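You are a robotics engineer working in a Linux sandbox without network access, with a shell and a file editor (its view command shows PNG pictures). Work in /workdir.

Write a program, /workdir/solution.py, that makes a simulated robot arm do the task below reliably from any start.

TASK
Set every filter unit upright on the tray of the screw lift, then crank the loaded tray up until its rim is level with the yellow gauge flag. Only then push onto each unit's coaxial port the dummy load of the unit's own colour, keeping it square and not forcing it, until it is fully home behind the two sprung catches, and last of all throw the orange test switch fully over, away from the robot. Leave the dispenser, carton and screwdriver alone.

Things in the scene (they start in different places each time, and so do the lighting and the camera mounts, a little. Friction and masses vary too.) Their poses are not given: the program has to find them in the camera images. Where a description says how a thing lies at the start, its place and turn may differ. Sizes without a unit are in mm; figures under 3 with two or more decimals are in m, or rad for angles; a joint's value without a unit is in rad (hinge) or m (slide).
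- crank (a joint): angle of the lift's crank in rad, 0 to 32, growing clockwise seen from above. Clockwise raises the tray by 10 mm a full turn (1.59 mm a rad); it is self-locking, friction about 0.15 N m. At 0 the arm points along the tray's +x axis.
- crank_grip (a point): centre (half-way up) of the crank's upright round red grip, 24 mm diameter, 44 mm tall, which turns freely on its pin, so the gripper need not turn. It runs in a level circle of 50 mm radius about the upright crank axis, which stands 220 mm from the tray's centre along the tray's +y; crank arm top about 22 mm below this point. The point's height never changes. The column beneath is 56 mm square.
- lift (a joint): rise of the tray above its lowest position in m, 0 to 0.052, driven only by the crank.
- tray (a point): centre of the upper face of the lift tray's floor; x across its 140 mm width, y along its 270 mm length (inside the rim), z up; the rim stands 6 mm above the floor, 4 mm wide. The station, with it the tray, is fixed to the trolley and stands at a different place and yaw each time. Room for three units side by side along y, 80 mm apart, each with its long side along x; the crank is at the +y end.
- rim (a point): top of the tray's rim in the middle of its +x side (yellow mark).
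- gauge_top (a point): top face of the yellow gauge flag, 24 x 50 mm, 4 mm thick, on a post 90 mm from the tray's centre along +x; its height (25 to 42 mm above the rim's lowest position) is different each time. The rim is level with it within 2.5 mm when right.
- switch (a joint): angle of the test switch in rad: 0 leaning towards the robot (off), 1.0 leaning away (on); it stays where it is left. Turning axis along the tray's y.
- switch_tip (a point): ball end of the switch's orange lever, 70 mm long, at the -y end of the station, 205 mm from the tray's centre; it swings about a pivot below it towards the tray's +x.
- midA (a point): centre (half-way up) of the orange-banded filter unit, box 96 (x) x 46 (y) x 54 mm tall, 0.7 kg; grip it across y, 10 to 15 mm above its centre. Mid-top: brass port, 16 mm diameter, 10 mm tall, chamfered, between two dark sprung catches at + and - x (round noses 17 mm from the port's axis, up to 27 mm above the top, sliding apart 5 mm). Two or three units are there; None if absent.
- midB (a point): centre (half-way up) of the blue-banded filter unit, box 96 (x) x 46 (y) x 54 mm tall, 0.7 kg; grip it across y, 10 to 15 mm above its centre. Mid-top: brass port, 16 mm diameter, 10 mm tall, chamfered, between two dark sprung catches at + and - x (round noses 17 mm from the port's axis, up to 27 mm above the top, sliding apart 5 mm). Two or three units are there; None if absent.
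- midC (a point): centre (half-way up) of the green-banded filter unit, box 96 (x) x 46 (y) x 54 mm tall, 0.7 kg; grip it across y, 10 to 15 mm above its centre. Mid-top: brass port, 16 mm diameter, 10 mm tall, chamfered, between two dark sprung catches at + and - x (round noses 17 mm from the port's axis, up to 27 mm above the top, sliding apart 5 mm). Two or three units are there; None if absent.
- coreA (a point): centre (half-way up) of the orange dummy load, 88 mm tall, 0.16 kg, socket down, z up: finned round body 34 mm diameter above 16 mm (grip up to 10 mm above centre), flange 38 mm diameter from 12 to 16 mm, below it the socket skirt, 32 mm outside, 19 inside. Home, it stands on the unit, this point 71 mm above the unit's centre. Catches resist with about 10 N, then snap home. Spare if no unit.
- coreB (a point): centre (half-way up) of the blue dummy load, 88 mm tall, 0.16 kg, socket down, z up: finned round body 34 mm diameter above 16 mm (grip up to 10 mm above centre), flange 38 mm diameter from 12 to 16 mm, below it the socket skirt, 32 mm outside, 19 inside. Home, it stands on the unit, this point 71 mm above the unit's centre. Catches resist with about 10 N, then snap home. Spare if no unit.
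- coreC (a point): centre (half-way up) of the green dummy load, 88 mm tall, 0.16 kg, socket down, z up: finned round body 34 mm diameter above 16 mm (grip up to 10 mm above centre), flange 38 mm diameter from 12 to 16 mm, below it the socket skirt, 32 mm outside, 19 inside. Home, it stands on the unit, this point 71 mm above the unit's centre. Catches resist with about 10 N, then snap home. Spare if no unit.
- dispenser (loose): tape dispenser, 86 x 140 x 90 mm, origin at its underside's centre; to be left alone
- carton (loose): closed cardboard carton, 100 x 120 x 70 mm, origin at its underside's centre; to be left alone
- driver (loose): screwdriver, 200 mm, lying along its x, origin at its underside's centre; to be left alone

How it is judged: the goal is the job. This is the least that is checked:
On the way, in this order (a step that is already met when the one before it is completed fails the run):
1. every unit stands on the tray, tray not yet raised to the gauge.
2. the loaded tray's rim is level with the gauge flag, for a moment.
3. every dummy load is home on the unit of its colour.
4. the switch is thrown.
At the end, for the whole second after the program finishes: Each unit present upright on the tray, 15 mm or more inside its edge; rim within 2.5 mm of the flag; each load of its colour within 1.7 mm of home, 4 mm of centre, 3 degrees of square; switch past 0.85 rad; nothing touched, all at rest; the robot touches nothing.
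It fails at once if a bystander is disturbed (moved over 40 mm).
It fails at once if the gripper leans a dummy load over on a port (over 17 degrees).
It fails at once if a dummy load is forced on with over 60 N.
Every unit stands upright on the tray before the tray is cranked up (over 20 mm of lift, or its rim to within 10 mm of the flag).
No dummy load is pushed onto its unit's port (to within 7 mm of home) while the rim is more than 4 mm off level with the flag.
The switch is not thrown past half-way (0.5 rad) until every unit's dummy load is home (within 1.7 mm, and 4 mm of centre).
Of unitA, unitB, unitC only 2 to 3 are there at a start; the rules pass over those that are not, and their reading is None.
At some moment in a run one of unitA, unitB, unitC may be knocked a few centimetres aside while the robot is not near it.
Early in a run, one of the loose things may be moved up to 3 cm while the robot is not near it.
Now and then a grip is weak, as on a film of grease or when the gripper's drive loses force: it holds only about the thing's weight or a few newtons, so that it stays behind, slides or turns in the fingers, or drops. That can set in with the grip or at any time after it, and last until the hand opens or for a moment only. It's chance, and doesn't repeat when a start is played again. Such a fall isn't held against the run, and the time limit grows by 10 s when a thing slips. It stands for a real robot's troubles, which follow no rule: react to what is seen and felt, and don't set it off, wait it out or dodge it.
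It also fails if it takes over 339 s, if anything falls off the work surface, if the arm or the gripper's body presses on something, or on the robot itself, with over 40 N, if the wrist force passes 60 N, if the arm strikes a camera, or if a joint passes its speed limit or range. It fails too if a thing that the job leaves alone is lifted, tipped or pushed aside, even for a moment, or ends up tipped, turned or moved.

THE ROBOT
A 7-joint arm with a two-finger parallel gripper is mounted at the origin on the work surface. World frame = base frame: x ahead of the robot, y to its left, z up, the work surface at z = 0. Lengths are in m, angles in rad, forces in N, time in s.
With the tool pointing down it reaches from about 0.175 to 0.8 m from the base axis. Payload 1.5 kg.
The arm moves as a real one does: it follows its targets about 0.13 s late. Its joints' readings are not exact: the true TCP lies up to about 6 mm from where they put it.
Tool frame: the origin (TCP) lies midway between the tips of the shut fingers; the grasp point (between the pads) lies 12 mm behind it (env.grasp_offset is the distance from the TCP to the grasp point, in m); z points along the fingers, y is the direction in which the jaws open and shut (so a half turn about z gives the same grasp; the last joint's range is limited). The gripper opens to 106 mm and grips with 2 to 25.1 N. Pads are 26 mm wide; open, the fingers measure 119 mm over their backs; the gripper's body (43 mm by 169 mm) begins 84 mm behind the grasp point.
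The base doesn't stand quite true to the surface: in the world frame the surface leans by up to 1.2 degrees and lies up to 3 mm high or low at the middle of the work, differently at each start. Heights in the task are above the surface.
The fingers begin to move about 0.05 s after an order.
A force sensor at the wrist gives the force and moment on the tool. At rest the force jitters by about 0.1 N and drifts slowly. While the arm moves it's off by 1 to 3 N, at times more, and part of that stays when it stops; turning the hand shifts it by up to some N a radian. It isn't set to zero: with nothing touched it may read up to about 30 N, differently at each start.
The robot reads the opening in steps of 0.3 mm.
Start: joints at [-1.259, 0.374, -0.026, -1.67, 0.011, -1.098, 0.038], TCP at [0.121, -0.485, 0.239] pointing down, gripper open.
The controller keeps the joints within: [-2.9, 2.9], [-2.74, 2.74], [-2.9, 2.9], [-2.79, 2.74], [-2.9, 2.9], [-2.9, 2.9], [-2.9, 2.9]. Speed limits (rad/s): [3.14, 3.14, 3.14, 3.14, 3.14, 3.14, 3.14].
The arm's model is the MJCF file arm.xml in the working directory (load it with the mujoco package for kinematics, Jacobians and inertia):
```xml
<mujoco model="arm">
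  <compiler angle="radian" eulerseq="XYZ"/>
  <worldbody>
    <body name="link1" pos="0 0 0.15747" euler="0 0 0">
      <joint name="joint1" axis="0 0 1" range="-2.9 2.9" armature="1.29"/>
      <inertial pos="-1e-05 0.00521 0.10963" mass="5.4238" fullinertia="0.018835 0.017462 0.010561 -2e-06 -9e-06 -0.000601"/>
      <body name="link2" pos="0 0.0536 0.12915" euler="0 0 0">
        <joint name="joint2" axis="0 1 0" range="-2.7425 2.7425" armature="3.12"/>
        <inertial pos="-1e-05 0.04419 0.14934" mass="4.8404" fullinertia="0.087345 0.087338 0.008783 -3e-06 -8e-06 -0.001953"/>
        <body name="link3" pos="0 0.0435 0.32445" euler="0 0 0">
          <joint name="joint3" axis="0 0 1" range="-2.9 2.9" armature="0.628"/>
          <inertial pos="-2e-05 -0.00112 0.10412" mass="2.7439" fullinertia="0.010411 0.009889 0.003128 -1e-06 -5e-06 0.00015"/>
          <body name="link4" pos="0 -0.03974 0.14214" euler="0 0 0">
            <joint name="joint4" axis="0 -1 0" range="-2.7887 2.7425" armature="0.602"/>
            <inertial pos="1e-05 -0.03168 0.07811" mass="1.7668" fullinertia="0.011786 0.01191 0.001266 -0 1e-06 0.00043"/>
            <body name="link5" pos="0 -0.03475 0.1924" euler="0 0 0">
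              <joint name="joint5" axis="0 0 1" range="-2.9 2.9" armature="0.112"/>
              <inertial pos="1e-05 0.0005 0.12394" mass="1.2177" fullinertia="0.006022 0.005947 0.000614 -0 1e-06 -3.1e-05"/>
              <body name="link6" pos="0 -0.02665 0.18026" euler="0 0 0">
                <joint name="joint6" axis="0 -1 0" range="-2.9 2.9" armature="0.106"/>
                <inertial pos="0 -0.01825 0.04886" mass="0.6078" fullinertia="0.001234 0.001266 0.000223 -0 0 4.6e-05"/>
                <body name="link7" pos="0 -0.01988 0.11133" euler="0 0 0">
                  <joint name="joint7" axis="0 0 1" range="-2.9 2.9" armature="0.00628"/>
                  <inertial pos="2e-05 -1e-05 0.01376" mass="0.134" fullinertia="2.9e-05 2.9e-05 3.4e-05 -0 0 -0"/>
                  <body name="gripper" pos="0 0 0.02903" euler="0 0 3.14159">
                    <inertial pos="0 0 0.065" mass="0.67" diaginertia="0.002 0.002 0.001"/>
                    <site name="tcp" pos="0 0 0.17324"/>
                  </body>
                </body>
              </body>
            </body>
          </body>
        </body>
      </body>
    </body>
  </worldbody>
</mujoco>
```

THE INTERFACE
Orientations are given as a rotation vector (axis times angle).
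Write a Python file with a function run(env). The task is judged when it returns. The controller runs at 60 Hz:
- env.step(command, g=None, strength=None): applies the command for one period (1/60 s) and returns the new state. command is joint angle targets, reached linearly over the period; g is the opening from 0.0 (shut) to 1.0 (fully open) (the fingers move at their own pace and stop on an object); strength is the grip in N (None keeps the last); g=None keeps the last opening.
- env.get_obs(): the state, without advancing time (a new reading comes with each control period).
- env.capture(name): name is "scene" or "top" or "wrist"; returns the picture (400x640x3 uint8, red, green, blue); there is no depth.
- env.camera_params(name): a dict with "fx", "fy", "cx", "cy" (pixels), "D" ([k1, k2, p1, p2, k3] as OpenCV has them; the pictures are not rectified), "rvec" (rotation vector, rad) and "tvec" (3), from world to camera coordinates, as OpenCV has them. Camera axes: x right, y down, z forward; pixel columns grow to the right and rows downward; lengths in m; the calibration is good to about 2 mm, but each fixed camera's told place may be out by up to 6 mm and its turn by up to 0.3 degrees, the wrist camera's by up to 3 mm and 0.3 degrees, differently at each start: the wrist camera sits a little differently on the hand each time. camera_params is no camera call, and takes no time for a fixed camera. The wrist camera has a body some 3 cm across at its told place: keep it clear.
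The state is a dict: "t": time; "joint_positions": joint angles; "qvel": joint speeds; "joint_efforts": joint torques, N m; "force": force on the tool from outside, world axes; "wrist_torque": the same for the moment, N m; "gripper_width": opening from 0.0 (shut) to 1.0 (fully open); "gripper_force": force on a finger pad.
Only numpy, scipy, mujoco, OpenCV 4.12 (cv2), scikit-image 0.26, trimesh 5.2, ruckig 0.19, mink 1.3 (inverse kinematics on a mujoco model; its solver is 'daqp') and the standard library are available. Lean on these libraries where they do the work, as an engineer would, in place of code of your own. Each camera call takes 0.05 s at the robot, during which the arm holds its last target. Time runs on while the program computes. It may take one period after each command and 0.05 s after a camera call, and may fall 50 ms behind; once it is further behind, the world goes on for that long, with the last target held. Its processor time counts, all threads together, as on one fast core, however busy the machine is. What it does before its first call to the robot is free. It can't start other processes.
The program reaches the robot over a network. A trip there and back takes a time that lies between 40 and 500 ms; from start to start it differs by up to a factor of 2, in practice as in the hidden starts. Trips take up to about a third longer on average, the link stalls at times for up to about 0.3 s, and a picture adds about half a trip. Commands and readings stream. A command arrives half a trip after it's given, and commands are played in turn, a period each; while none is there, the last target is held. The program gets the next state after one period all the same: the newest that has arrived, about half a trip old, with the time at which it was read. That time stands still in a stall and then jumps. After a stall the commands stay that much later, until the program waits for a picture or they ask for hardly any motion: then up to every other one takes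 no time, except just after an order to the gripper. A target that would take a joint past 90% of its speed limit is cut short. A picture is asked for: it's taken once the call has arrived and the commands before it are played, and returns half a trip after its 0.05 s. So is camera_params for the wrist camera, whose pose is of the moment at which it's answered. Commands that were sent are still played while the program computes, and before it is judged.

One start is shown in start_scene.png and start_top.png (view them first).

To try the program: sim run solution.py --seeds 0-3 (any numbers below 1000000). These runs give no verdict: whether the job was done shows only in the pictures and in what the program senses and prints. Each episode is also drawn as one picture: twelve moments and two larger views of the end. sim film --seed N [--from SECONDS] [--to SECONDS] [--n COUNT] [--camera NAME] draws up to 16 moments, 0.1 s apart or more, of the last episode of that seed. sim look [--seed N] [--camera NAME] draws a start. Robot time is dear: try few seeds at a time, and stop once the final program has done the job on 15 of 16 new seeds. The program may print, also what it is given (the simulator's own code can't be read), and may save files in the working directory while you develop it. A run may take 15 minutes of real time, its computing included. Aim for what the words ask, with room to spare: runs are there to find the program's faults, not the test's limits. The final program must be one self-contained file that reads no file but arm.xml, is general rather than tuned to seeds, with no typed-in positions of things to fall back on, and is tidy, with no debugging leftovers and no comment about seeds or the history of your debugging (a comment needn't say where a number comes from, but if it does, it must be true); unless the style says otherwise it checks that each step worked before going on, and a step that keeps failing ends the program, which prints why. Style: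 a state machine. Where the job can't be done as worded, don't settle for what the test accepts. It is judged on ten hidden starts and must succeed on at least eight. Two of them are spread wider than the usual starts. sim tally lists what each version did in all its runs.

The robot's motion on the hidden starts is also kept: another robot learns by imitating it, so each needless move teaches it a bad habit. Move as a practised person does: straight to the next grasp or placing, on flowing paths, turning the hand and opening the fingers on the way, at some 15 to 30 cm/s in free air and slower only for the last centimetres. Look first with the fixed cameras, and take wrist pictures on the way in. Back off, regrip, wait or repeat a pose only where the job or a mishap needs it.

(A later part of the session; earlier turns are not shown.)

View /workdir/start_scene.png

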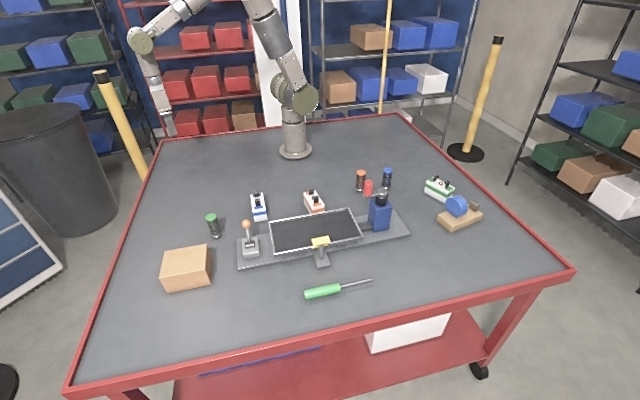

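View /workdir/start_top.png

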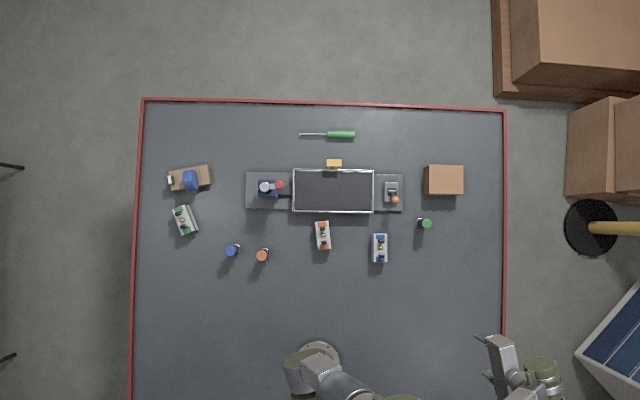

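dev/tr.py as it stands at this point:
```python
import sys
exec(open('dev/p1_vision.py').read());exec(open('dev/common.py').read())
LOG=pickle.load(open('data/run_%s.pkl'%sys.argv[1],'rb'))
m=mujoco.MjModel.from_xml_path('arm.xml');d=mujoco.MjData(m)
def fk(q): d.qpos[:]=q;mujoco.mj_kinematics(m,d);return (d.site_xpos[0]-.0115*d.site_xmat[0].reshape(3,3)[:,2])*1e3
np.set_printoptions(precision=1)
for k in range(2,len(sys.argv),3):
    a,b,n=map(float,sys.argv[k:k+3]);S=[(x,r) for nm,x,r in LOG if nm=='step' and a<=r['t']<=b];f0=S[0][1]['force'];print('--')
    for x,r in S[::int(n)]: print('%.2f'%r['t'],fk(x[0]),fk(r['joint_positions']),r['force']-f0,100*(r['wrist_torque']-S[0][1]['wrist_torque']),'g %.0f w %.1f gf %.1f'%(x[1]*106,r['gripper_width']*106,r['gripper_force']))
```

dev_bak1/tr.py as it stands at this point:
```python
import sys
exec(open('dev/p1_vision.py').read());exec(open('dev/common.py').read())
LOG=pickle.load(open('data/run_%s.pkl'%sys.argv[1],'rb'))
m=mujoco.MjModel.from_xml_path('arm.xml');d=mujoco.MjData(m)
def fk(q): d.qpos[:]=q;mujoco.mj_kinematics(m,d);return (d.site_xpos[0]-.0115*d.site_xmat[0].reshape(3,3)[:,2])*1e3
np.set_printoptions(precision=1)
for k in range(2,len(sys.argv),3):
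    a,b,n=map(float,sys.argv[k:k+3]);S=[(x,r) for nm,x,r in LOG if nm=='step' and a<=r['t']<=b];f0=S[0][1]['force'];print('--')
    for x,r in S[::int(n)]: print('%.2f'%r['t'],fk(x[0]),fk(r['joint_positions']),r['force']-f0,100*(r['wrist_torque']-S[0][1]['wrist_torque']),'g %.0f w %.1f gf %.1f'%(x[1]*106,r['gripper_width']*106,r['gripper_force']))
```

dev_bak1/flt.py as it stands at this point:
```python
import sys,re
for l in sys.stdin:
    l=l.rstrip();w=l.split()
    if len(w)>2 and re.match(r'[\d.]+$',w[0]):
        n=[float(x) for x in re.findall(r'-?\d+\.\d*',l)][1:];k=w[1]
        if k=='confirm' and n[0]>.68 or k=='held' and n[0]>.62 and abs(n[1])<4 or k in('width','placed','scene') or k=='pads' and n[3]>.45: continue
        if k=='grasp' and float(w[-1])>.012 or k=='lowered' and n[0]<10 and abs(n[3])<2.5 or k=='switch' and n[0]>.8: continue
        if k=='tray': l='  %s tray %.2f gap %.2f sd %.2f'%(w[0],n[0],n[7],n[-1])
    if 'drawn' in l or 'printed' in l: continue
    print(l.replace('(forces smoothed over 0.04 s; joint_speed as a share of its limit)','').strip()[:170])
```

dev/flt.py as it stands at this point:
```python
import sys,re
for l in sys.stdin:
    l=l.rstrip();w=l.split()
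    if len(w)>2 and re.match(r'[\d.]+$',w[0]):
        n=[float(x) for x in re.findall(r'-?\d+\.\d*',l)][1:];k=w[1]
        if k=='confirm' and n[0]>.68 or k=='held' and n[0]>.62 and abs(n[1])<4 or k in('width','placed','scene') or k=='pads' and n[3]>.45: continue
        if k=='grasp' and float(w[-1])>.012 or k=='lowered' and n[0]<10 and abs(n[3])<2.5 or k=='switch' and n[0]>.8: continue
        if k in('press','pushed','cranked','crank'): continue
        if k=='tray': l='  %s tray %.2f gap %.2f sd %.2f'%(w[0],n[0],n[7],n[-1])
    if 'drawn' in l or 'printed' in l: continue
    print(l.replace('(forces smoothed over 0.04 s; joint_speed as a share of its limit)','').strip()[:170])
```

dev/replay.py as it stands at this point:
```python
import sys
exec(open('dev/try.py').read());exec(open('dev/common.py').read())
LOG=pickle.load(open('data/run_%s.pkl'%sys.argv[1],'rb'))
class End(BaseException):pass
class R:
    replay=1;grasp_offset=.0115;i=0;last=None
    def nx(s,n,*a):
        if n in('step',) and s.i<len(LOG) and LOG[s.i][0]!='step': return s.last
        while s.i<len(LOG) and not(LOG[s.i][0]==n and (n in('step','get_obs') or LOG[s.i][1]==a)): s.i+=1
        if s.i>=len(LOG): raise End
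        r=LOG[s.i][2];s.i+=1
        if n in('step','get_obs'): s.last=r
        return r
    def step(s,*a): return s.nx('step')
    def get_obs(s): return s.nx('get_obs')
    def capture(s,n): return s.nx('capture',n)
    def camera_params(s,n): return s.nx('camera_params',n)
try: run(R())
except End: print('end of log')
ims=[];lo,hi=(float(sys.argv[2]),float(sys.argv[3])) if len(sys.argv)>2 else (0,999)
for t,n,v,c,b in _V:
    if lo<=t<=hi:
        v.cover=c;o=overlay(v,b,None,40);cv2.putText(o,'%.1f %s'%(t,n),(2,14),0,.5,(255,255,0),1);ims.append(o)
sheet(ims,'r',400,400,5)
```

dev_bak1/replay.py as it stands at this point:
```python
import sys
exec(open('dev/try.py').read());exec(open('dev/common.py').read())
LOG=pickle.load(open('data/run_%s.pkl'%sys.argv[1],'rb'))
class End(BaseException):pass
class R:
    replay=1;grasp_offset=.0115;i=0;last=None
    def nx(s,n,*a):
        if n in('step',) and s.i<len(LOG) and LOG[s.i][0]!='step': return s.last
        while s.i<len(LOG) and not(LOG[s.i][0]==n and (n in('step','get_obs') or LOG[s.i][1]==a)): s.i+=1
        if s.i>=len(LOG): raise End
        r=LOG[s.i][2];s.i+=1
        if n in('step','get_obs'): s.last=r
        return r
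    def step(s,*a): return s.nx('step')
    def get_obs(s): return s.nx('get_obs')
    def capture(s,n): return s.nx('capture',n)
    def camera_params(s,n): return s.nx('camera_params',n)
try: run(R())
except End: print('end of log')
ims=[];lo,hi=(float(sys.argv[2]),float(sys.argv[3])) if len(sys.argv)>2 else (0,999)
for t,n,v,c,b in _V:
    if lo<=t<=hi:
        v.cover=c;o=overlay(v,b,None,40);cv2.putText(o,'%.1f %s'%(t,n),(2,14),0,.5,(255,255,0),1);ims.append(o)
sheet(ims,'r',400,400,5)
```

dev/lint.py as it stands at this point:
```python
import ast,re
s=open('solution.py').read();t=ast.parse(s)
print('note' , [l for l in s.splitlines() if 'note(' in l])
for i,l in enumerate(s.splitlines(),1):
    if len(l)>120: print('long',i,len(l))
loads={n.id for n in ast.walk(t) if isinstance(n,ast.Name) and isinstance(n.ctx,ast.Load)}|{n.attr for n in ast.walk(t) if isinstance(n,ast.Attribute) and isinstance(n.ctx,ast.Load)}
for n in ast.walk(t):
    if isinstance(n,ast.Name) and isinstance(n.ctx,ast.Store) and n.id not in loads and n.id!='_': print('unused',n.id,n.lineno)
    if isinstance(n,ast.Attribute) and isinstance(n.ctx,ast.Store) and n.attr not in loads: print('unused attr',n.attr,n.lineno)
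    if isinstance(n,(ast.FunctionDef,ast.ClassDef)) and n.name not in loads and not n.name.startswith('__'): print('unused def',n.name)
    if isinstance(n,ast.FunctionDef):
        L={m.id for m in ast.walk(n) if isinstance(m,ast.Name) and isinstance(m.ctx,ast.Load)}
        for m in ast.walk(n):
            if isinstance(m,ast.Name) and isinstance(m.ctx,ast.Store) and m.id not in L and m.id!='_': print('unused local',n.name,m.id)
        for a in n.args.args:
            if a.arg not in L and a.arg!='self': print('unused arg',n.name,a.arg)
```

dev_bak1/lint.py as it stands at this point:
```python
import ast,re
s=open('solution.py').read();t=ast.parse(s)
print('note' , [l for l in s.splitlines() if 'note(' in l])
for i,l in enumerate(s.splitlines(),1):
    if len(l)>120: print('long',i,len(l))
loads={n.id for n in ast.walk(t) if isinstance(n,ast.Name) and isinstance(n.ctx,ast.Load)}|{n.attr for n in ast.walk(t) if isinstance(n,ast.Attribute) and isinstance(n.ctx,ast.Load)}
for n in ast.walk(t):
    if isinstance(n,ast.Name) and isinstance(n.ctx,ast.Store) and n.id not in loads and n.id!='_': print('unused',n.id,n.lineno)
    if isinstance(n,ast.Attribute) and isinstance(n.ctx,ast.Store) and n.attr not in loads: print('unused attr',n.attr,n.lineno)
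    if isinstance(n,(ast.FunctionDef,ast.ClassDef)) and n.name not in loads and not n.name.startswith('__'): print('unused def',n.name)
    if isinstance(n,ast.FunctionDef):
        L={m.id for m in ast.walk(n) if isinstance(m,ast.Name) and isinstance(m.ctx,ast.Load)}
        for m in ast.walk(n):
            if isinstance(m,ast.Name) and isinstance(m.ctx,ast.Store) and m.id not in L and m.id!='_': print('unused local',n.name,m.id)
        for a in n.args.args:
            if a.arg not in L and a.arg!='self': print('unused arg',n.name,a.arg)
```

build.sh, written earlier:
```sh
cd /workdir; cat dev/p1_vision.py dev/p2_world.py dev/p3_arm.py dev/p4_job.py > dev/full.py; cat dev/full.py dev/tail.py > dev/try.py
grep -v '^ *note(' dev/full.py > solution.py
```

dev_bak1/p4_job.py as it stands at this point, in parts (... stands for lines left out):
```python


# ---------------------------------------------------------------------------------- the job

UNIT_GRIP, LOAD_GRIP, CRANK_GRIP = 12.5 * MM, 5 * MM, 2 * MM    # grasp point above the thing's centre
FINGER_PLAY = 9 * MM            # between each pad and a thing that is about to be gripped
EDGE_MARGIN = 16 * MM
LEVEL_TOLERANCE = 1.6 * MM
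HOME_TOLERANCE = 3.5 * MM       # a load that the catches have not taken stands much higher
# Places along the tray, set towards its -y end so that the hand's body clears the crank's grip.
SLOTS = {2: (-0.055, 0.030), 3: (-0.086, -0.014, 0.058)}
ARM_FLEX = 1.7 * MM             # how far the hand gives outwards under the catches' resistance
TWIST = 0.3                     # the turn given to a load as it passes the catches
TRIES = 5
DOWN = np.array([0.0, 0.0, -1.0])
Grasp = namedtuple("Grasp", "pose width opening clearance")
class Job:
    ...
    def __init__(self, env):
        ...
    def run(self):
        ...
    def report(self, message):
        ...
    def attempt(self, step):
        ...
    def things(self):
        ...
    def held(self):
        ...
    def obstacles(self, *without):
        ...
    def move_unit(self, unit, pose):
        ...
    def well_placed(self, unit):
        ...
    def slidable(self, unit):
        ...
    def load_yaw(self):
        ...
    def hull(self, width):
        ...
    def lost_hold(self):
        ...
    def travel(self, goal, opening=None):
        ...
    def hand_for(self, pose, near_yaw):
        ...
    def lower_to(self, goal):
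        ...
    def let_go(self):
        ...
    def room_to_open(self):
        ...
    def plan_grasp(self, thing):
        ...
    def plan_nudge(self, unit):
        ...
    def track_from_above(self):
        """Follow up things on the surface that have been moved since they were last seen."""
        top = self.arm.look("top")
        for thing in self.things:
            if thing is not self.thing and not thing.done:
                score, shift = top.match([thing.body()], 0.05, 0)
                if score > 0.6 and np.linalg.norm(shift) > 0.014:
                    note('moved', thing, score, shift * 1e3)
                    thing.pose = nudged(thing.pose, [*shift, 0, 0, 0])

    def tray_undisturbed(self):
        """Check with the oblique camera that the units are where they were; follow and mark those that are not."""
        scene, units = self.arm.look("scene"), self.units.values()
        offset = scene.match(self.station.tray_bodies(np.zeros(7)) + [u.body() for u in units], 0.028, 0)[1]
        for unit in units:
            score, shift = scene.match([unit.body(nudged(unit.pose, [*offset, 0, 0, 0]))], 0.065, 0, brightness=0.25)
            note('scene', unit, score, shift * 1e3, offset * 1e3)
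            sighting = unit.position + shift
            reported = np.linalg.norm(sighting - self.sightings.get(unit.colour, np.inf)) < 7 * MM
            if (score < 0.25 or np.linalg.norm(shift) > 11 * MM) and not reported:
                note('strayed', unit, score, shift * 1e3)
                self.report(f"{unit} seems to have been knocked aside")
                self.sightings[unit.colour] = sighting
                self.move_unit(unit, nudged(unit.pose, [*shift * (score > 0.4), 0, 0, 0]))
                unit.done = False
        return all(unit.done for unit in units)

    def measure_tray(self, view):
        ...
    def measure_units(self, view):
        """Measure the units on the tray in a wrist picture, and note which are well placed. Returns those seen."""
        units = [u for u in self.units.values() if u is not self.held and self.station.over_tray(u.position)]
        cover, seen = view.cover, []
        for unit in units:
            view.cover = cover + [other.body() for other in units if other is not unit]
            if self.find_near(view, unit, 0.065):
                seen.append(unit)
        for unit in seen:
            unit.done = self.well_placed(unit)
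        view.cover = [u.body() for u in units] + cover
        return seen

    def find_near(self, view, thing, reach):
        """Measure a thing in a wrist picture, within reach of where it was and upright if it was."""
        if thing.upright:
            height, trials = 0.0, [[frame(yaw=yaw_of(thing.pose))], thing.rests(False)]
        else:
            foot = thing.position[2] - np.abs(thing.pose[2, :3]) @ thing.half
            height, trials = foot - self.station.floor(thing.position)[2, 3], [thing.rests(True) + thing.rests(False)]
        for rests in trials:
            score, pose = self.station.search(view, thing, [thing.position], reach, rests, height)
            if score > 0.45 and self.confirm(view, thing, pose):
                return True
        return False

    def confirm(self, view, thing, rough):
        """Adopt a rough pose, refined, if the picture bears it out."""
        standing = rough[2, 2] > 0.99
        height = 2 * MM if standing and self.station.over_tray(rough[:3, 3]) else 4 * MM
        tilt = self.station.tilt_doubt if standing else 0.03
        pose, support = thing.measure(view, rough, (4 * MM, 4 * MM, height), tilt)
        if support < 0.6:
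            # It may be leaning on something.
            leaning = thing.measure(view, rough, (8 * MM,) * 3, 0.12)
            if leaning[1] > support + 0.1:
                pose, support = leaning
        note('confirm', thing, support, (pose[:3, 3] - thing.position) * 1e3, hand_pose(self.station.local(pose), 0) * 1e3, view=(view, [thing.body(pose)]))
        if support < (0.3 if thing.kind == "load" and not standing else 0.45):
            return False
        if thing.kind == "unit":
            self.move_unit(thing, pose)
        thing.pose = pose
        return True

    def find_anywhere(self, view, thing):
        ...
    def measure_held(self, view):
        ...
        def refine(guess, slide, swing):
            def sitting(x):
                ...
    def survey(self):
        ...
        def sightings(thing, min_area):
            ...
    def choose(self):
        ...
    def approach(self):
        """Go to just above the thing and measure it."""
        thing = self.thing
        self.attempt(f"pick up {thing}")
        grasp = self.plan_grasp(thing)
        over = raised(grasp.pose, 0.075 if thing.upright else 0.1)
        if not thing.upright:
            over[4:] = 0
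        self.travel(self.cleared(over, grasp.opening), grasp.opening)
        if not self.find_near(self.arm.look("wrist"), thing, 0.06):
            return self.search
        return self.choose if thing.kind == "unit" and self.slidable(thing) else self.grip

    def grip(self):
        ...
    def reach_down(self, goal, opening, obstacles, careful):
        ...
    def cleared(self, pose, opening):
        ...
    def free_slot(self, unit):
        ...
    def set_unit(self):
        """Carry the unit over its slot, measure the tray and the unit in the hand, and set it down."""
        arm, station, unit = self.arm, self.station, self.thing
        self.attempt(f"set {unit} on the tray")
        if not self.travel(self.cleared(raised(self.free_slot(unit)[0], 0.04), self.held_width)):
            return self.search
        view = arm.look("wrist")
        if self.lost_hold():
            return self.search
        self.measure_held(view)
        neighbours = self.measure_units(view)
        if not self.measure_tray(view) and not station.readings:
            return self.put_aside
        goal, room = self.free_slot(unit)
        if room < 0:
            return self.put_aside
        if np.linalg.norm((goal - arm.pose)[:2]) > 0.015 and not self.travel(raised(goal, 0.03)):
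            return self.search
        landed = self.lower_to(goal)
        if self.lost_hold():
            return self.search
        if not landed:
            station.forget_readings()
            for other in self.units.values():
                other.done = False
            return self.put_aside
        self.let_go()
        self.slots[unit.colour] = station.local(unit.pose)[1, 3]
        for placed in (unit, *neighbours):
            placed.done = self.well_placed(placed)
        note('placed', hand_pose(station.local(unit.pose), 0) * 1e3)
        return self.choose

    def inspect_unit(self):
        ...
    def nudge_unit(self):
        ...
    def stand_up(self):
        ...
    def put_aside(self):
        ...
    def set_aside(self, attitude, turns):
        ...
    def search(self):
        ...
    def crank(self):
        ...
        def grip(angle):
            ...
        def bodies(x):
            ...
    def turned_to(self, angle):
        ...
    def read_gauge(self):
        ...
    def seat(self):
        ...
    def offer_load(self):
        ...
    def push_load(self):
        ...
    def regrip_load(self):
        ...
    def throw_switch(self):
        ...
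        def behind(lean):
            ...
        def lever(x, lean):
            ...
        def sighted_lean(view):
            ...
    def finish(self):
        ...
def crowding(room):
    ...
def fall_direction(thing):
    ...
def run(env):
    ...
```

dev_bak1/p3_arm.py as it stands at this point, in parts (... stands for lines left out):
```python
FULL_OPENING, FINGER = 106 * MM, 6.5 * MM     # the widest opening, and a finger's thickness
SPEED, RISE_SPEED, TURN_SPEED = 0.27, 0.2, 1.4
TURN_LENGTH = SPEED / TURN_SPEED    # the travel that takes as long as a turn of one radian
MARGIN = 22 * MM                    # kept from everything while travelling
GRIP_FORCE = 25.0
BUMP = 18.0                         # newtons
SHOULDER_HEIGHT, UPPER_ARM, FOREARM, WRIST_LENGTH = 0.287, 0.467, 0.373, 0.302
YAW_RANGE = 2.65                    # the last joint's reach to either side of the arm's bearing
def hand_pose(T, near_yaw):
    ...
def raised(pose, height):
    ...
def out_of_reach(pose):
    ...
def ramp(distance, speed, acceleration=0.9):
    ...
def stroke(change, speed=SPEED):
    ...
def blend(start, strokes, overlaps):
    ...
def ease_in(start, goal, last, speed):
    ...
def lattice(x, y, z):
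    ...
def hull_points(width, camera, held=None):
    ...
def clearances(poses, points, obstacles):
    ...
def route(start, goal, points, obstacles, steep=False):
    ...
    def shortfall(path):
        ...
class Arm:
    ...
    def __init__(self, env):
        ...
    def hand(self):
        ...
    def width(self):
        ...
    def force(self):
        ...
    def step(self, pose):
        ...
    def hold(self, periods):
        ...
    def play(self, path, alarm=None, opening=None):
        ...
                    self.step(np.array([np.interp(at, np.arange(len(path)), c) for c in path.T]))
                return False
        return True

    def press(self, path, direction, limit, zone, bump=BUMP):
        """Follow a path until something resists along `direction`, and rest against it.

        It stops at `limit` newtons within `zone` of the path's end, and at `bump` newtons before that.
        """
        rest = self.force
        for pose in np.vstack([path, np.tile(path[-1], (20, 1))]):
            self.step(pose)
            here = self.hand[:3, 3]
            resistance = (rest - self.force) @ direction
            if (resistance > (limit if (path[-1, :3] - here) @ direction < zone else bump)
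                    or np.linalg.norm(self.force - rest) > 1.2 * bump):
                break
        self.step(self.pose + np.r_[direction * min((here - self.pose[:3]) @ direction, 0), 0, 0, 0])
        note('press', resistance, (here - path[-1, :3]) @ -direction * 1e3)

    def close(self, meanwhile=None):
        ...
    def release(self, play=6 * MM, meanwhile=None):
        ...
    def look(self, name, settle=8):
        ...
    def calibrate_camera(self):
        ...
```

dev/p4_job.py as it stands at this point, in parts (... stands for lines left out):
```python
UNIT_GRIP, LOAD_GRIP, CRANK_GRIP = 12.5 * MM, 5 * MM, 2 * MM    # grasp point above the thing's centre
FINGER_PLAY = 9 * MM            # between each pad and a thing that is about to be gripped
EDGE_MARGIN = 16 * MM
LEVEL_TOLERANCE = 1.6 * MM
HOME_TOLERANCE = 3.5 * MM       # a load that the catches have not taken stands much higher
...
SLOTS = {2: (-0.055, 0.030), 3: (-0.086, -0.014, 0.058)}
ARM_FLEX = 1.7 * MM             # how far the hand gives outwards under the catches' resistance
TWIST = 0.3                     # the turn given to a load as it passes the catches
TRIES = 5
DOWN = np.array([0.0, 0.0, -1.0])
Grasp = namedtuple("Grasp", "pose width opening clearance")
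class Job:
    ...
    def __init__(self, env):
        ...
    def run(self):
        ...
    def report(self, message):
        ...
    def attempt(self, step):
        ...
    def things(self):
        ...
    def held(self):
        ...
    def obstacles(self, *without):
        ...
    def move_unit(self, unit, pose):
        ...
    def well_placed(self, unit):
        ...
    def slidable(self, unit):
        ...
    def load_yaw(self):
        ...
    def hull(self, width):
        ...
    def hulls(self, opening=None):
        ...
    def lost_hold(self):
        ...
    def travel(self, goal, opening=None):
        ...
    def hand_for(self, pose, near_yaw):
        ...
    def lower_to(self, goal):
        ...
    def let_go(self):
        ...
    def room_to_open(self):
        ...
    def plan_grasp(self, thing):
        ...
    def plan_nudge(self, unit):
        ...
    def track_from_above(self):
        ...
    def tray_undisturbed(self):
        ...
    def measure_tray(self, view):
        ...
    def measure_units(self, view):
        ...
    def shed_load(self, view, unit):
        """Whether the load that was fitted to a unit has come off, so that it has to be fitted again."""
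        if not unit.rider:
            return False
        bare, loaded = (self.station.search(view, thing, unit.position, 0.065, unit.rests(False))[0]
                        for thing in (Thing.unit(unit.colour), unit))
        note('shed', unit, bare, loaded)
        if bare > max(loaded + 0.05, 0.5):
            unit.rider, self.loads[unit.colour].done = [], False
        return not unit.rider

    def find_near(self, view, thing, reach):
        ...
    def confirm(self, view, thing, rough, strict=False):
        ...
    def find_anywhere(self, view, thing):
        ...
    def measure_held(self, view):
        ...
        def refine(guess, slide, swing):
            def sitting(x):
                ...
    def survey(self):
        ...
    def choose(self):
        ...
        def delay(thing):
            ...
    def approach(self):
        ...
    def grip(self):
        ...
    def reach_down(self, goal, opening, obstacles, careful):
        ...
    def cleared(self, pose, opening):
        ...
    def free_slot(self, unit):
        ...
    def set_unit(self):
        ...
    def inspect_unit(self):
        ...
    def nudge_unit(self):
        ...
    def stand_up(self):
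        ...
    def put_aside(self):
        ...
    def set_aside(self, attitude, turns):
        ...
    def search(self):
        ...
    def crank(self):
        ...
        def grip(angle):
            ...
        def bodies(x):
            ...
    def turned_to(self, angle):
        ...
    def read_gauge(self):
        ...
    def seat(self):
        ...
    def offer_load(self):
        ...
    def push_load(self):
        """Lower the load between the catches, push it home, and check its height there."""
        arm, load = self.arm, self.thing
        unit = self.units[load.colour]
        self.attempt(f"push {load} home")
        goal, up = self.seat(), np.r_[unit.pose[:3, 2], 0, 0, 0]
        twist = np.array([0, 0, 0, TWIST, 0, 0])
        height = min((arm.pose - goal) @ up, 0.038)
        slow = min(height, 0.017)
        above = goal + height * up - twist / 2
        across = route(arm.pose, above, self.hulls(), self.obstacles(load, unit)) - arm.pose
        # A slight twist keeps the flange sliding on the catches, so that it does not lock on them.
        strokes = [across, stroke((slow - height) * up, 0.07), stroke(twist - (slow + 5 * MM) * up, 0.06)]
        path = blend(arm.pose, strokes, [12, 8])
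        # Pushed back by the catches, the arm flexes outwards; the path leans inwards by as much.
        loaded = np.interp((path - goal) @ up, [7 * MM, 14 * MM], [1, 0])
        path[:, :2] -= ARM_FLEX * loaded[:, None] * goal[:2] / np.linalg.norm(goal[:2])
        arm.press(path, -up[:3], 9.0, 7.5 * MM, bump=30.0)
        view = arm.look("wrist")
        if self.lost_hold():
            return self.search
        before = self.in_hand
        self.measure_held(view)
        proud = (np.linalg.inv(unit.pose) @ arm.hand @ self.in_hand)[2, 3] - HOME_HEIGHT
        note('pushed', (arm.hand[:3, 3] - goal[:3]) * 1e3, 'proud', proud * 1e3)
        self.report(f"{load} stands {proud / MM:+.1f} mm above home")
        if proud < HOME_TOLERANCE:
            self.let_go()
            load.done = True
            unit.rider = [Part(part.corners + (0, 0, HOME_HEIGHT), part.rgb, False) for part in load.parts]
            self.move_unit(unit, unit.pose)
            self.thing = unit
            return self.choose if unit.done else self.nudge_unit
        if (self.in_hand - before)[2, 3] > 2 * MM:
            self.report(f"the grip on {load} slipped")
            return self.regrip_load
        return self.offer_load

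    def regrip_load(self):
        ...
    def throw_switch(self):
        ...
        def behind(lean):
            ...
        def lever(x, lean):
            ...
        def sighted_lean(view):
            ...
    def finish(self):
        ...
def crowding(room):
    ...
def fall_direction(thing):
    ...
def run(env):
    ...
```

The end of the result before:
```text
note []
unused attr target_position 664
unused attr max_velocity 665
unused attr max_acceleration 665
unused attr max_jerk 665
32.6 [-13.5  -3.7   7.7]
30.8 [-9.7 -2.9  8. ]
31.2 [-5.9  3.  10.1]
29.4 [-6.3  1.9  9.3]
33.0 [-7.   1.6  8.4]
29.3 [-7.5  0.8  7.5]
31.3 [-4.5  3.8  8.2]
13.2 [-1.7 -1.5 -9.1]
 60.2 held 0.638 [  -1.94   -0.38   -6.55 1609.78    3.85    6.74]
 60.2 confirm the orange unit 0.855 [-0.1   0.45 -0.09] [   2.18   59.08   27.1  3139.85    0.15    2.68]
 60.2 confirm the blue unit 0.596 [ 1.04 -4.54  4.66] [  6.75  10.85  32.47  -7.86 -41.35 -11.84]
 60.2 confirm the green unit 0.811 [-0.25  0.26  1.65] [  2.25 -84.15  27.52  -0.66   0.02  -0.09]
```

```bash
cd /workdir && python - <<'EOF'
exec(open('dev/ed.py').read())
sub('p4_job.py',("if leaning[1] > support + 0.1:","if leaning[1] > max(support + 0.1, 0.65 * standing):"))
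EOF
sh dev/build.sh; python dev/tr.py 12991487 27 37 30 | cut -c1-100; sim run dev/try.py --seeds 108,112-116 | python dev/flt.py
```

```text
--
27.01 [644.5 137.3 199.5] [642.9 137.8 233.5] [0. 0. 0.] [0. 0. 0.] g 42 w 41.9 gf 0.0
27.50 [644.5 137.3 189.1] [645.1 136.9 190. ] [-0.2  1.4 -0.6] [ 3.  -0.8 -0. ] g 0 w 39.4 gf 0.0
28.01 [630.1 135.4 188.7] [644.7 137.8 189.6] [0.5 2.8 4.3] [ 30.  -11.2   1.2] g 0 w 23.6 gf 25.0
28.51 [580.9 187.  187.9] [597.9 147.5 188.9] [ 4.  -0.8 -0.6] [-32.4 -87.9   1.9] g 0 w 23.6 gf 25.
29.01 [638.7 234.8 189.6] [596.6 223.  189.4] [-6.2  0.7  6.2] [  5.  134.7   0.2] g 0 w 23.6 gf 25.
29.51 [678.8 171.4 190.1] [671.1 214.1 190.7] [-1.9  5.7  8.5] [90.5 41.6 -0.6] g 0 w 23.6 gf 25.0
30.01 [610.8 139.6 188.3] [651.4 140.6 189.8] [4.3 3.7 1.6] [ 38.3 -91.4  -0. ] g 0 w 23.6 gf 25.0
30.51 [587.9 211.  188.2] [584.4 165.7 188.8] [-0.1 -3.4  1.3] [-83.  -14.1   0.8] g 0 w 23.6 gf 25.
31.01 [661.6 224.8 190. ] [620.3 235.1 190. ] [-6.   3.9  7. ] [ 23.  105.7   0.2] g 0 w 23.6 gf 25.
31.51 [666.  149.8 189.6] [679.5 190.9 190.6] [0.5 7.  6. ] [100.6 -12.4  -0.2] g 0 w 23.6 gf 25.0
32.01 [591.1 155.  188. ] [627.3 135.7 189.3] [4.9 1.6 0.8] [ 23.3 -98.1  -0.3] g 0 w 23.6 gf 25.0
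32.51 [605.7 228.6 188.8] [580.3 189.1 188.9] [-5.8 -4.2  3.9] [-77.9  87.    1.2] g 0 w 23.6 gf 25.
33.01 [676.9 204.8 190.2] [645.1 233.7 190.4] [-5.3  4.4  7.4] [47.3 90.9 -0.7] g 0 w 23.6 gf 25.0
33.51 [644.3 137.3 189.1] [675.5 165.7 190.4] [4.3 4.8 3.7] [ 77.9 -73.3  -1.9] g 0 w 23.6 gf 25.0
34.00 [603.1 143.8 188.2] [614.2 138.2 189.1] [ 4.1  0.7 -0.7] [  7.1 -88.2  -0.3] g 0 w 23.6 gf 25.
34.73 [603.1 143.8 206. ] [601.1 144.  187.2] [ 0.   0.9 -0.5] [ 3.1 -0.   0.1] g 42 w 41.9 gf 0.0
35.23 [593.8 181.9 248.2] [602.1 150.1 244.5] [-0.5  1.3 -0.3] [-1.1 -1.  -0.3] g 42 w 41.9 gf 0.0
35.73 [572.3 270.5 246.1] [582.3 230.2 250.1] [-0.1  3.3 -0.9] [ 0.7 -7.7 -6.6] g 52 w 52.1 gf 0.0
36.23 [550.9 358.7 161.3] [561.9 319.5 209.3] [ 2.8  3.8 -0.7] [ -6.1 -12.2 -12.2] g 52 w 52.1 gf 0.
36.73 [544.5 385.3 124. ] [543.7 384.8 126.7] [ 3.   2.4 -1.7] [ -8.7 -12.2 -15.3] g 52 w 52.1 gf 0.
seed 108: ran (72.91 s, 2.63 s of it while the program computed)
peaks : {'wrist_N': 13.77, 'joint_speed': 0.24}
7.9 tray 1.00 gap 30.72 sd 0.58
14.7 tray 1.00 gap 32.13 sd 0.42
22.7 tray 0.99 gap 30.41 sd 0.74
41.9 held 0.619 [  -0.94   -0.28   -6.04 1609.02    4.27    5.01]
41.9 tray 0.99 gap 0.53 sd 0.42
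41.9 s: the flag stands +0.2 mm above the rim
44.6 s: the orange load stands -1.1 mm above home
50.4 confirm the orange unit 0.616 [-0.13 -0.95  0.14] [   1.16   56.61   27.34 3141.11   -0.09   -0.59]
53.1 s: the blue load stands -2.5 mm above home
57.1 strayed the blue unit 0.609 [ 4.12 26.55  0.  ]
57.1 s: the blue unit seems to have been knocked aside
60.7 held 0.608 [  -1.08   -0.41   -5.5  1609.76    1.9     3.7 ]
60.7 confirm the blue unit 0.436 [-0.55 -4.49 -0.71] [ 4.15  7.67 26.9  -5.97  0.02 -0.16]
60.7 confirm the blue unit 0.434 [-0.61 -4.61 -0.58] [ 4.1   7.55 27.04 -4.86 -0.09 -1.05]
60.7 confirm the blue unit 0.416 [-0.49 -4.36 -0.85] [ 4.21  7.8  26.76 -6.1   0.64  0.63]
63.8 held 0.532 [  -1.78   -0.59   -6.27 1609.73    2.98    7.64]
63.8 s: the green load stands -3.3 mm above home
65.7 shed the blue unit 0.512 0.547
71.2 lever 1.000 0.457
71.2 s: done; the switch is over and the units stand 17 mm or more inside the tray's edge
log 12991487
seed 112: ran (53.24 s, 1.63 s of it while the program computed)
peaks : {'wrist_N': 12.21, 'joint_speed': 0.52}
7.7 tray 0.99 gap 36.35 sd 0.37
14.5 tray 0.99 gap 35.22 sd 0.32
33.3 tray 0.99 gap -0.45 sd 0.41
33.3 s: the flag stands -0.1 mm above the rim
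36.0 s: the orange load stands -1.3 mm above home
45.9 s: the green load stands -1.5 mm above home
51.6 lever 0.952 0.460
51.6 s: done; the switch is over and the units stand 20 mm or more inside the tray's edge
log 16457392
seed 113: ran (49.57 s, 1.77 s of it while the program computed)
peaks : {'wrist_N': 11.38, 'joint_speed': 0.54}
0.0 pads [ 2.56  0.08 -0.97] 0.405
7.3 tray 0.98 gap 32.80 sd 0.38
8.4 moved the green load 0.808 [17.58 19.19  0.  ]
13.5 held 0.575 [  -0.4     0.2   -12.11 3140.53   -7.59   -0.03]
13.5 tray 0.98 gap 32.84 sd 0.36
31.6 tray 0.99 gap -0.17 sd 0.41
31.6 s: the flag stands -0.1 mm above the rim
34.6 s: the green load stands -4.4 mm above home
42.7 s: the orange load stands -2.4 mm above home
48.0 lever 1.000 0.465
48.0 s: done; the switch is over and the units stand 19 mm or more inside the tray's edge
log 07691753
weak [[28.74 19.72 33.49]]
seed 114: ran (77.14 s, 2.33 s of it while the program computed)
peaks : {'wrist_N': 11.51, 'joint_speed': 0.56}
7.5 tray 0.98 gap 30.64 sd 0.40
14.2 tray 0.99 gap 31.19 sd 0.64
19.8 tray 1.00 gap 30.64 sd 0.44
28.0 tray 0.95 gap 29.20 sd 0.58
45.8 tray 1.00 gap 0.24 sd 0.43
45.8 s: the flag stands +0.1 mm above the rim
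48.5 held 0.592 [  -1.35   -0.38   -4.95 1520.32    1.13   20.95]
48.5 s: the blue load stands -2.6 mm above home
62.0 s: the orange load stands -0.9 mm above home
70.1 s: the green load stands -3.2 mm above home
75.5 lever 1.000 0.453
75.5 s: done; the switch is over and the units stand 22 mm or more inside the tray's edge
log 02141353
seed 115: ran (82.93 s, 2.41 s of it while the program computed)
peaks : {'wrist_N': 11.51, 'joint_speed': 0.56}
8.2 tray 1.00 gap 33.32 sd 0.48
14.6 tray 1.00 gap 34.37 sd 0.38
21.3 tray 0.99 gap 33.04 sd 0.65
38.1 strayed the orange unit 0.717 [-26.09  46.63   0.  ]
38.1 s: the orange unit seems to have been knocked aside
41.9 confirm the blue unit 0.647 [1.22 0.53 1.27] [  3.7  -13.34  28.77  -2.23  -0.64   0.19]
41.9 confirm the green unit 0.000 [0. 0. 0.] [    1.48   -85.1     27.38 -3138.34     1.06     1.45]
41.9 tray 0.99 gap 0.28 sd 0.58
41.9 s: the flag stands +0.1 mm above the rim
44.5 s: the orange load stands -1.2 mm above home
44.7 nudge [ 0.52  0.18  0.11  0.08 -0.1  -0.01] [ 0.55  0.18  0.11  0.08 -0.1  -0.01] 20.25291
44.7 s: pushing the orange unit back from 0 mm inside the tray's edge
51.2 shed the orange unit 0.499 0.910
51.2 nudge [ 0.61  0.23  0.11  1.65  0.11 -0.  ] [ 0.61  0.21  0.11  1.65  0.11 -0.  ] 11.979228
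51.2 s: pushing the orange unit back from 10 mm inside the tray's edge
58.5 shed the orange unit 0.524 0.911
67.0 s: the blue load stands -1.6 mm above home
75.9 s: the green load stands -2.9 mm above home
81.3 lever 1.000 0.444
81.3 s: done; the switch is over and the units stand 16 mm or more inside the tray's edge
log 02258947
seed 116: ran (51.33 s, 1.48 s of it while the program computed)
peaks : {'wrist_N': 12.01, 'joint_speed': 0.5}
7.5 tray 1.00 gap 26.70 sd 0.37
14.8 tray 0.99 gap 25.55 sd 0.40
31.4 tray 0.99 gap 0.11 sd 0.40
31.4 s: the flag stands +0.0 mm above the rim
34.3 s: the orange load stands -2.0 mm above home
44.4 s: the blue load stands -1.4 mm above home
49.8 lever 1.000 0.470
49.8 s: done; the switch is over and the units stand 19 mm or more inside the tray's edge
log 02387455
6 run
```

```bash
cd /workdir && python dev/replay.py 02141353 0 0 | cut -c1-160 | sed -n '/ 14.2/,/ 62.0/p' | grep -v -E "width|lowered"; python dev/tr.py 07691753 33.2 34.9 5 | cut -c1-80; ls -t pics/film_*_115.png | head -1 | xargs -I{} cp {} pics/a.png
```

View /workdir/pics/a.png

```text
 14.2 held 0.871 [ -0.41  -0.15 -12.4    1.8    3.54  -0.26]
 14.2 confirm the orange unit 0.844 [-11.81 -67.3    1.12] [ -15.3   -81.03   26.64 3137.7    -1.57    0.07]
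 14.2 tray 0.987 [626.8  -75.59  47.98  50.58 -14.37 -17.46] 31.192 [1.82 2.01 0.72 0.64]
 15.2 press 4.171 5.731
 15.4 placed [ 0.44 57.3  27.72 -0.45 -0.51 -0.89]
 17.2 confirm the orange unit 0.920 [-1.68 -0.15 -0.84] [ -17.69  -82.12   26.59 3139.18   -1.12   -0.47]
 17.2 confirm the blue unit 0.952 [-0.82 -0.6  -0.34] [-0.42 56.74 27.38 -1.41 -0.23  2.71]
 17.2 grasp [ 0.61 -0.16  0.09  0.05 -0.01 -0.02] 0.042127818
 19.8 held 0.890 [   -1.04    -0.15   -12.65 -3140.25    -2.54     0.91]
 19.8 confirm the blue unit 0.894 [ 0.55 -0.11  0.09] [ 0.13 56.6  27.46 -2.79 -0.04  0.47]
 19.8 tray 0.997 [625.57 -76.37  48.12  49.86 -14.51 -18.84] 30.636 [0.78 1.35 0.58 0.44]
 20.8 press 4.399 5.141
 21.0 placed [    0.62   -14.5     27.14 -3141.17     0.61     0.32]
 24.1 confirm the green unit 0.946 [-4.49  1.91  4.4 ] [-209.83 -464.72  -22.44 2872.8    -2.15   -0.05]
 24.1 grasp [ 0.44 -0.55  0.04 -0.22 -0.02 -0.01] 0.14816457
 28.0 held 0.846 [   -0.74    -0.15   -13.28 -3138.62    -4.29    -0.11]
 28.0 confirm the orange unit 0.889 [-0.46 -0.29 -0.74] [   0.13  -14.75   26.4  3140.41   -0.97   -0.62]
 28.0 confirm the blue unit 0.841 [-0.84 -0.13 -0.42] [ 0.5  57.2  26.97 -1.45  0.3   1.53]
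 28.0 tray 0.948 [624.69 -75.84  47.85  50.02 -13.55 -23.06] 29.200 [1.99 2.28 0.93 0.58]
 29.1 press 4.199 4.553
 29.3 placed [    0.41   -85.96    26.63 -3141.49     0.19    -0.65]
 31.2 scene the orange unit 0.622 [-0.28 -1.37  0.  ] [-8.22 11.1   0.  ]
 31.2 scene the blue unit 0.579 [-0.02  1.04  0.  ] [-8.22 11.1   0.  ]
 31.2 scene the green unit 0.649 [ 1.31 -2.19  0.  ] [-8.22 11.1   0.  ]
 31.7 crank 0.724 -0.007 [4.16 0.79 3.3 ]
 39.3 cranked True 30.455
 42.0 confirm the blue load 0.987 [ 2.02  6.37 -8.46] [-158.39  395.26  -31.49  -50.07   -1.13    1.38]
 42.0 grasp [ 0.45  0.31  0.04 -1.52 -0.02  0.01] 0.036032446
 42.9 scene the orange unit 0.690 [-0.39 -0.81  0.  ] [-7.83 10.65  0.  ]
 42.9 scene the blue unit 0.630 [-0.42  0.8   0.  ] [-7.83 10.65  0.  ]
 42.9 scene the green unit 0.646 [ 0.99 -2.04 -0.  ] [-7.83 10.65  0.  ]
 45.8 held 0.664 [  -0.71   -0.26   -4.25 1520.39    0.72   16.8 ]
 45.8 confirm the orange unit 0.993 [2.62 0.19 1.84] [   3.61  -15.44   28.39 3139.8     0.65   -0.08]
 45.8 confirm the blue unit 0.908 [2.39 0.44 1.38] [ 3.77 56.79 28.82  0.45 -0.22 -2.15]
 45.8 confirm the green unit 0.720 [2.28 0.24 3.19] [   2.74  -85.91   29.79 3132.89   -4.98   54.51]
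 45.8 tray 1.000 [626.87 -74.79  79.46  48.16 -13.7  -19.08] 0.242 [2.42 2.88 1.54 0.43]
 45.8 s: the flag stands +0.1 mm above the rim
 48.2 press 9.146 3.031
 48.5 held 0.592 [  -1.35   -0.38   -4.95 1520.32    1.13   20.95]
 48.5 pushed [-0.87  0.07 -1.9 ] proud -2.593
 48.5 s: the blue load stands -2.6 mm above home
 50.9 confirm the green unit 0.906 [-1.65 -0.74 -3.81] [   -1.49   -86.59    25.18 -3138.68     0.27    -0.64]
 51.9 confirm the orange unit 0.805 [-2.22 -0.46 -1.16] [   -1.28   -15.86    26.17 -3140.15     0.11    -0.03]
 51.9 confirm the blue unit 0.819 [-2.06 -0.4  -0.94] [-1.09 56.4  26.53 -0.7  -0.58  1.41]
 51.9 confirm the green unit 0.950 [-0.18 -0.01  0.63] [  -1.67  -86.6    25.81 3140.83   -0.32   -0.11]
 55.0 confirm the orange load 0.986 [ 2.87  8.62 -9.  ] [-159.96  480.77  -33.11  -48.19   -1.3     0.68]
 55.0 grasp [ 0.44  0.4   0.04 -1.52 -0.02  0.02] 0.050881486
 55.9 scene the orange unit 0.696 [ 0.79 -0.19  0.  ] [-8.65 10.48  0.  ]
 55.9 scene the blue unit 0.722 [ 0.22 -0.02  0.  ] [-8.65 10.48  0.  ]
 55.9 scene the green unit 0.643 [ 1.41 -1.12  0.  ] [-8.65 10.48  0.  ]
 59.4 held 0.855 [   1.04   -0.12   -4.13 1522.26    4.77   15.79]
 59.4 confirm the orange unit 0.884 [1.48 0.28 0.92] [    0.22   -15.67    27.07 -3138.88    -0.29     2.01]
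 59.4 confirm the blue unit 0.753 [1.31 0.29 0.29] [ 0.23 56.62 26.81  5.21  0.02  0.67]
 59.4 confirm the green unit 0.983 [1.63 0.5  0.54] [   -0.     -86.19    26.34 -3141.2      0.65     0.13]
 61.7 press 9.487 3.629
 62.0 held 0.726 [   0.92   -0.07   -3.77 1522.42    9.53   27.19]
--
33.20 [627.1   5.1 206.5] [628.2   5.1 211.4] [0. 0. 0.] [0. 0. 0.] g 0 w 33.5 g
33.28 [626.6   5.  204.6] [627.7   5.1 209.2] [-0.1  0.2 -0.1] [0.2 0.8 0.5] g 0
33.37 [626.2   5.  202.7] [627.3   5.2 207.2] [-0.7  1.1  0. ] [ 0.4  0.9 -3.9] 
33.45 [626.2   5.  200.8] [626.8   5.1 205.4] [-0.5  1.1  0.6] [ 1.9 -1.  -5.7] 
33.53 [626.2   5.  198.9] [626.4   5.2 203.5] [-1.   0.5  0.9] [ 3.   0.6 -5.1] 
33.62 [626.2   5.  197. ] [627.    5.2 202.4] [-1.2  0.9  2.5] [ 7.  -1.2 -9.2] 
33.70 [626.2   5.  195.1] [627.3   4.8 201.9] [-2.   1.3  6.1] [  6.5  10.4 -12.
33.78 [626.2   5.  193.3] [627.7   4.6 200.7] [-1.6  0.8  6.3] [  5.2  14.  -12.
33.87 [626.2   5.  191.5] [627.1   4.6 197.7] [-1.2  1.3  3.3] [  2.3   5.3 -14.
33.95 [626.2   5.  190.8] [627.    4.8 195.2] [-1.4  0.8  2.6] [  3.9   0.5 -14.
34.03 [626.2   5.  190.8] [626.9   4.9 193.4] [-1.7  1.4  2.6] [  6.    1.5 -14.
34.12 [626.2   5.  190.8] [626.7   5.5 191. ] [-0.   1.7 -0.3] [ 12.1 -30.1 -16.
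34.19 [626.2   5.  190.8] [626.8   5.7 190.6] [-0.1  1.4 -0.6] [ 14.3 -28.2 -17.
34.28 [626.2   5.  190.8] [626.8   5.7 190.6] [ 0.   1.5 -0.3] [ 16.3 -28.3 -17.
34.37 [626.2   5.  190.8] [626.8   5.7 190.6] [0.2 1.6 0.2] [ 19.9 -29.9 -17.6] 
34.45 [626.2   5.  190.8] [626.8   5.7 190.6] [0.3 1.6 0.2] [ 18.3 -30.9 -17.5] 
34.87 [626.2   5.  190.8] [625.    4.2 190.9] [-1.3  0.5  1.5] [  8.2   2.5 -15.
```

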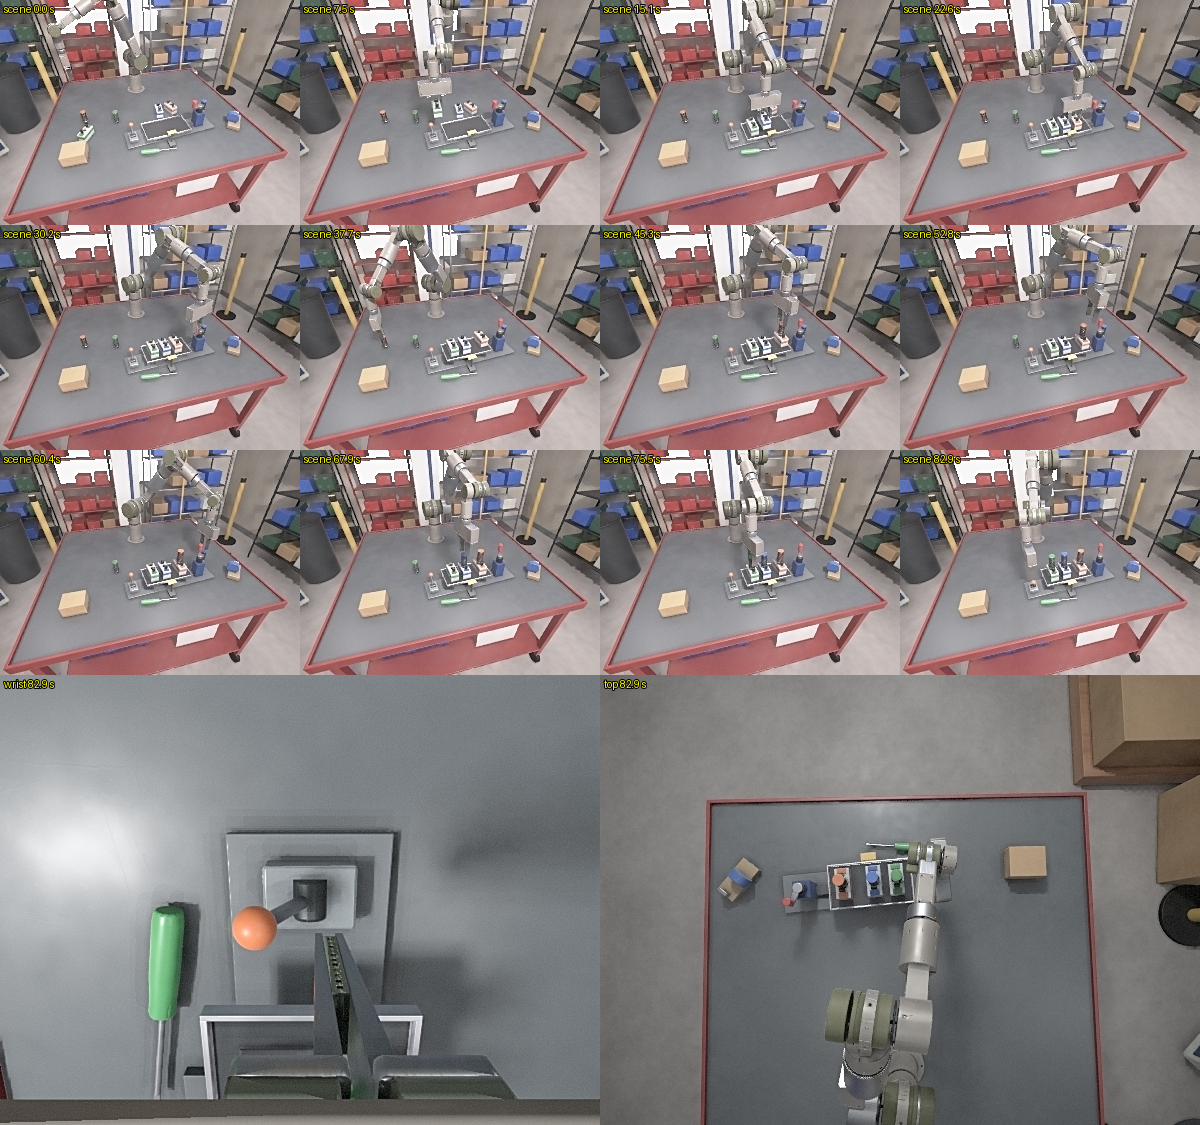

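```bash
cd /workdir && cat > dev/e24.py <<'EOF'
exec(open('dev/ed.py').read())
sub('p3_arm.py',
("""and at `bump` newtons before that.
""","""and at `bump` newtons before that.
        Returns the last resistance felt.
"""),
("@ -direction * 1e3)\n","@ -direction * 1e3)\n        return resistance\n"))
sub('p4_job.py',
("EDGE_MARGIN = 16 * MM\n","EDGE_MARGIN = 16 * MM\nKNOCK = 90 * MM                 # how far from its last place a unit is looked for\n"),
("        arm.press(path, -up[:3], 9.0, 7.5 * MM, bump=30.0)\n",
"""        if arm.press(path, -up[:3], 9.0, 7.5 * MM, bump=30.0) < 4.0:
            arm.press(arm.pose + stroke(-3.5 * MM * up, 0.02), -up[:3], 4.0, np.inf)
"""),
("top.match([thing.body()], 0.05, 0)","top.match([thing.body()], KNOCK if thing.kind == \"unit\" else 0.05, 0)"),
("""            score, shift = scene.match([unit.body(nudged(unit.pose, [*offset, 0, 0, 0]))], 0.065, 0, brightness=0.25)""",
 """            score, shift = scene.match([unit.body(nudged(unit.pose, [*offset, 0, 0, 0]))], KNOCK, 0, brightness=0.25)"""),
("""            if self.find_near(view, unit, 0.065):
                seen.append(unit)
        for unit in seen:
            unit.done = self.well_placed(unit)
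""","""            before = unit.position
            if self.find_near(view, unit):
                seen.append(unit)
                unmoved = unit.done and np.linalg.norm((unit.position - before)[:2]) < 5 * MM
                unit.done = unmoved or self.well_placed(unit)
"""),
("unit.position, 0.065, unit.rests","unit.position, KNOCK, unit.rests"),
('''    def find_near(self, view, thing, reach):
        """Measure a thing in a wrist picture, within reach of where it was and upright if it was."""''','''    def find_near(self, view, thing):
        """Measure a thing in a wrist picture, near where it was and upright if it was."""'''),
("        for rests in trials:\n","        reach = KNOCK if thing.kind == \"unit\" else 0.06\n        for rests in trials:\n"),
('self.arm.look("wrist"), thing, 0.06)','self.arm.look("wrist"), thing)'),
("            placed.done = self.well_placed(placed)","            placed.done = placed.done or self.well_placed(placed)"))
EOF
python dev/e24.py; sh dev/build.sh; python dev/lint.py; for k in 02258947 02387455 16457392 07691753 08009611; do echo $k; python dev/replay.py $k 0 0 2>&1 | python dev/flt.py | grep -v -E "tray|held|stands"| head -14 | cut -c1-150; done
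```

```text
note []
unused attr target_position 664
unused attr max_velocity 665
unused attr max_acceleration 665
unused attr max_jerk 665
02258947
38.1 s: the orange unit seems to have been knocked aside
41.9 confirm the green unit 0.000 [0. 0. 0.] [    1.48   -85.11    27.37 -3138.5      0.99     1.58]
44.7 nudge [ 0.52  0.18  0.11  0.08 -0.1  -0.01] [ 0.55  0.18  0.11  0.08 -0.1  -0.01] 20.253067
51.2 shed the orange unit 0.500 0.910
51.2 nudge [ 0.61  0.23  0.11  1.65  0.11 -0.  ] [ 0.61  0.21  0.11  1.65  0.11 -0.  ] 11.977852
58.5 shed the orange unit 0.524 0.911
81.3 lever 1.000 0.444
02387455
49.8 lever 1.000 0.470
16457392
51.6 lever 0.952 0.460
07691753
0.0 pads [ 2.56  0.08 -0.97] 0.405
8.4 moved the green load 0.808 [17.58 19.19  0.  ]
48.0 lever 1.000 0.465
08009611
16.1 confirm the green unit 0.496 [ 3.04 -0.51  1.66] [  3.6  -55.92  28.84  -1.47  -0.35   0.6 ]
19.0 s: the orange unit seems to have been knocked aside
20.8 confirm the green unit 0.576 [ -2.51 -19.57  -0.87] [ -2.92 -76.31  26.01  80.76   0.59   1.02]
20.8 nudge [ 0.53 -0.11  0.08  0.04 -0.1  -0.01] [ 0.56 -0.11  0.08  0.04 -0.1  -0.01] 30.27933
62.0 lever 1.000 0.451
```

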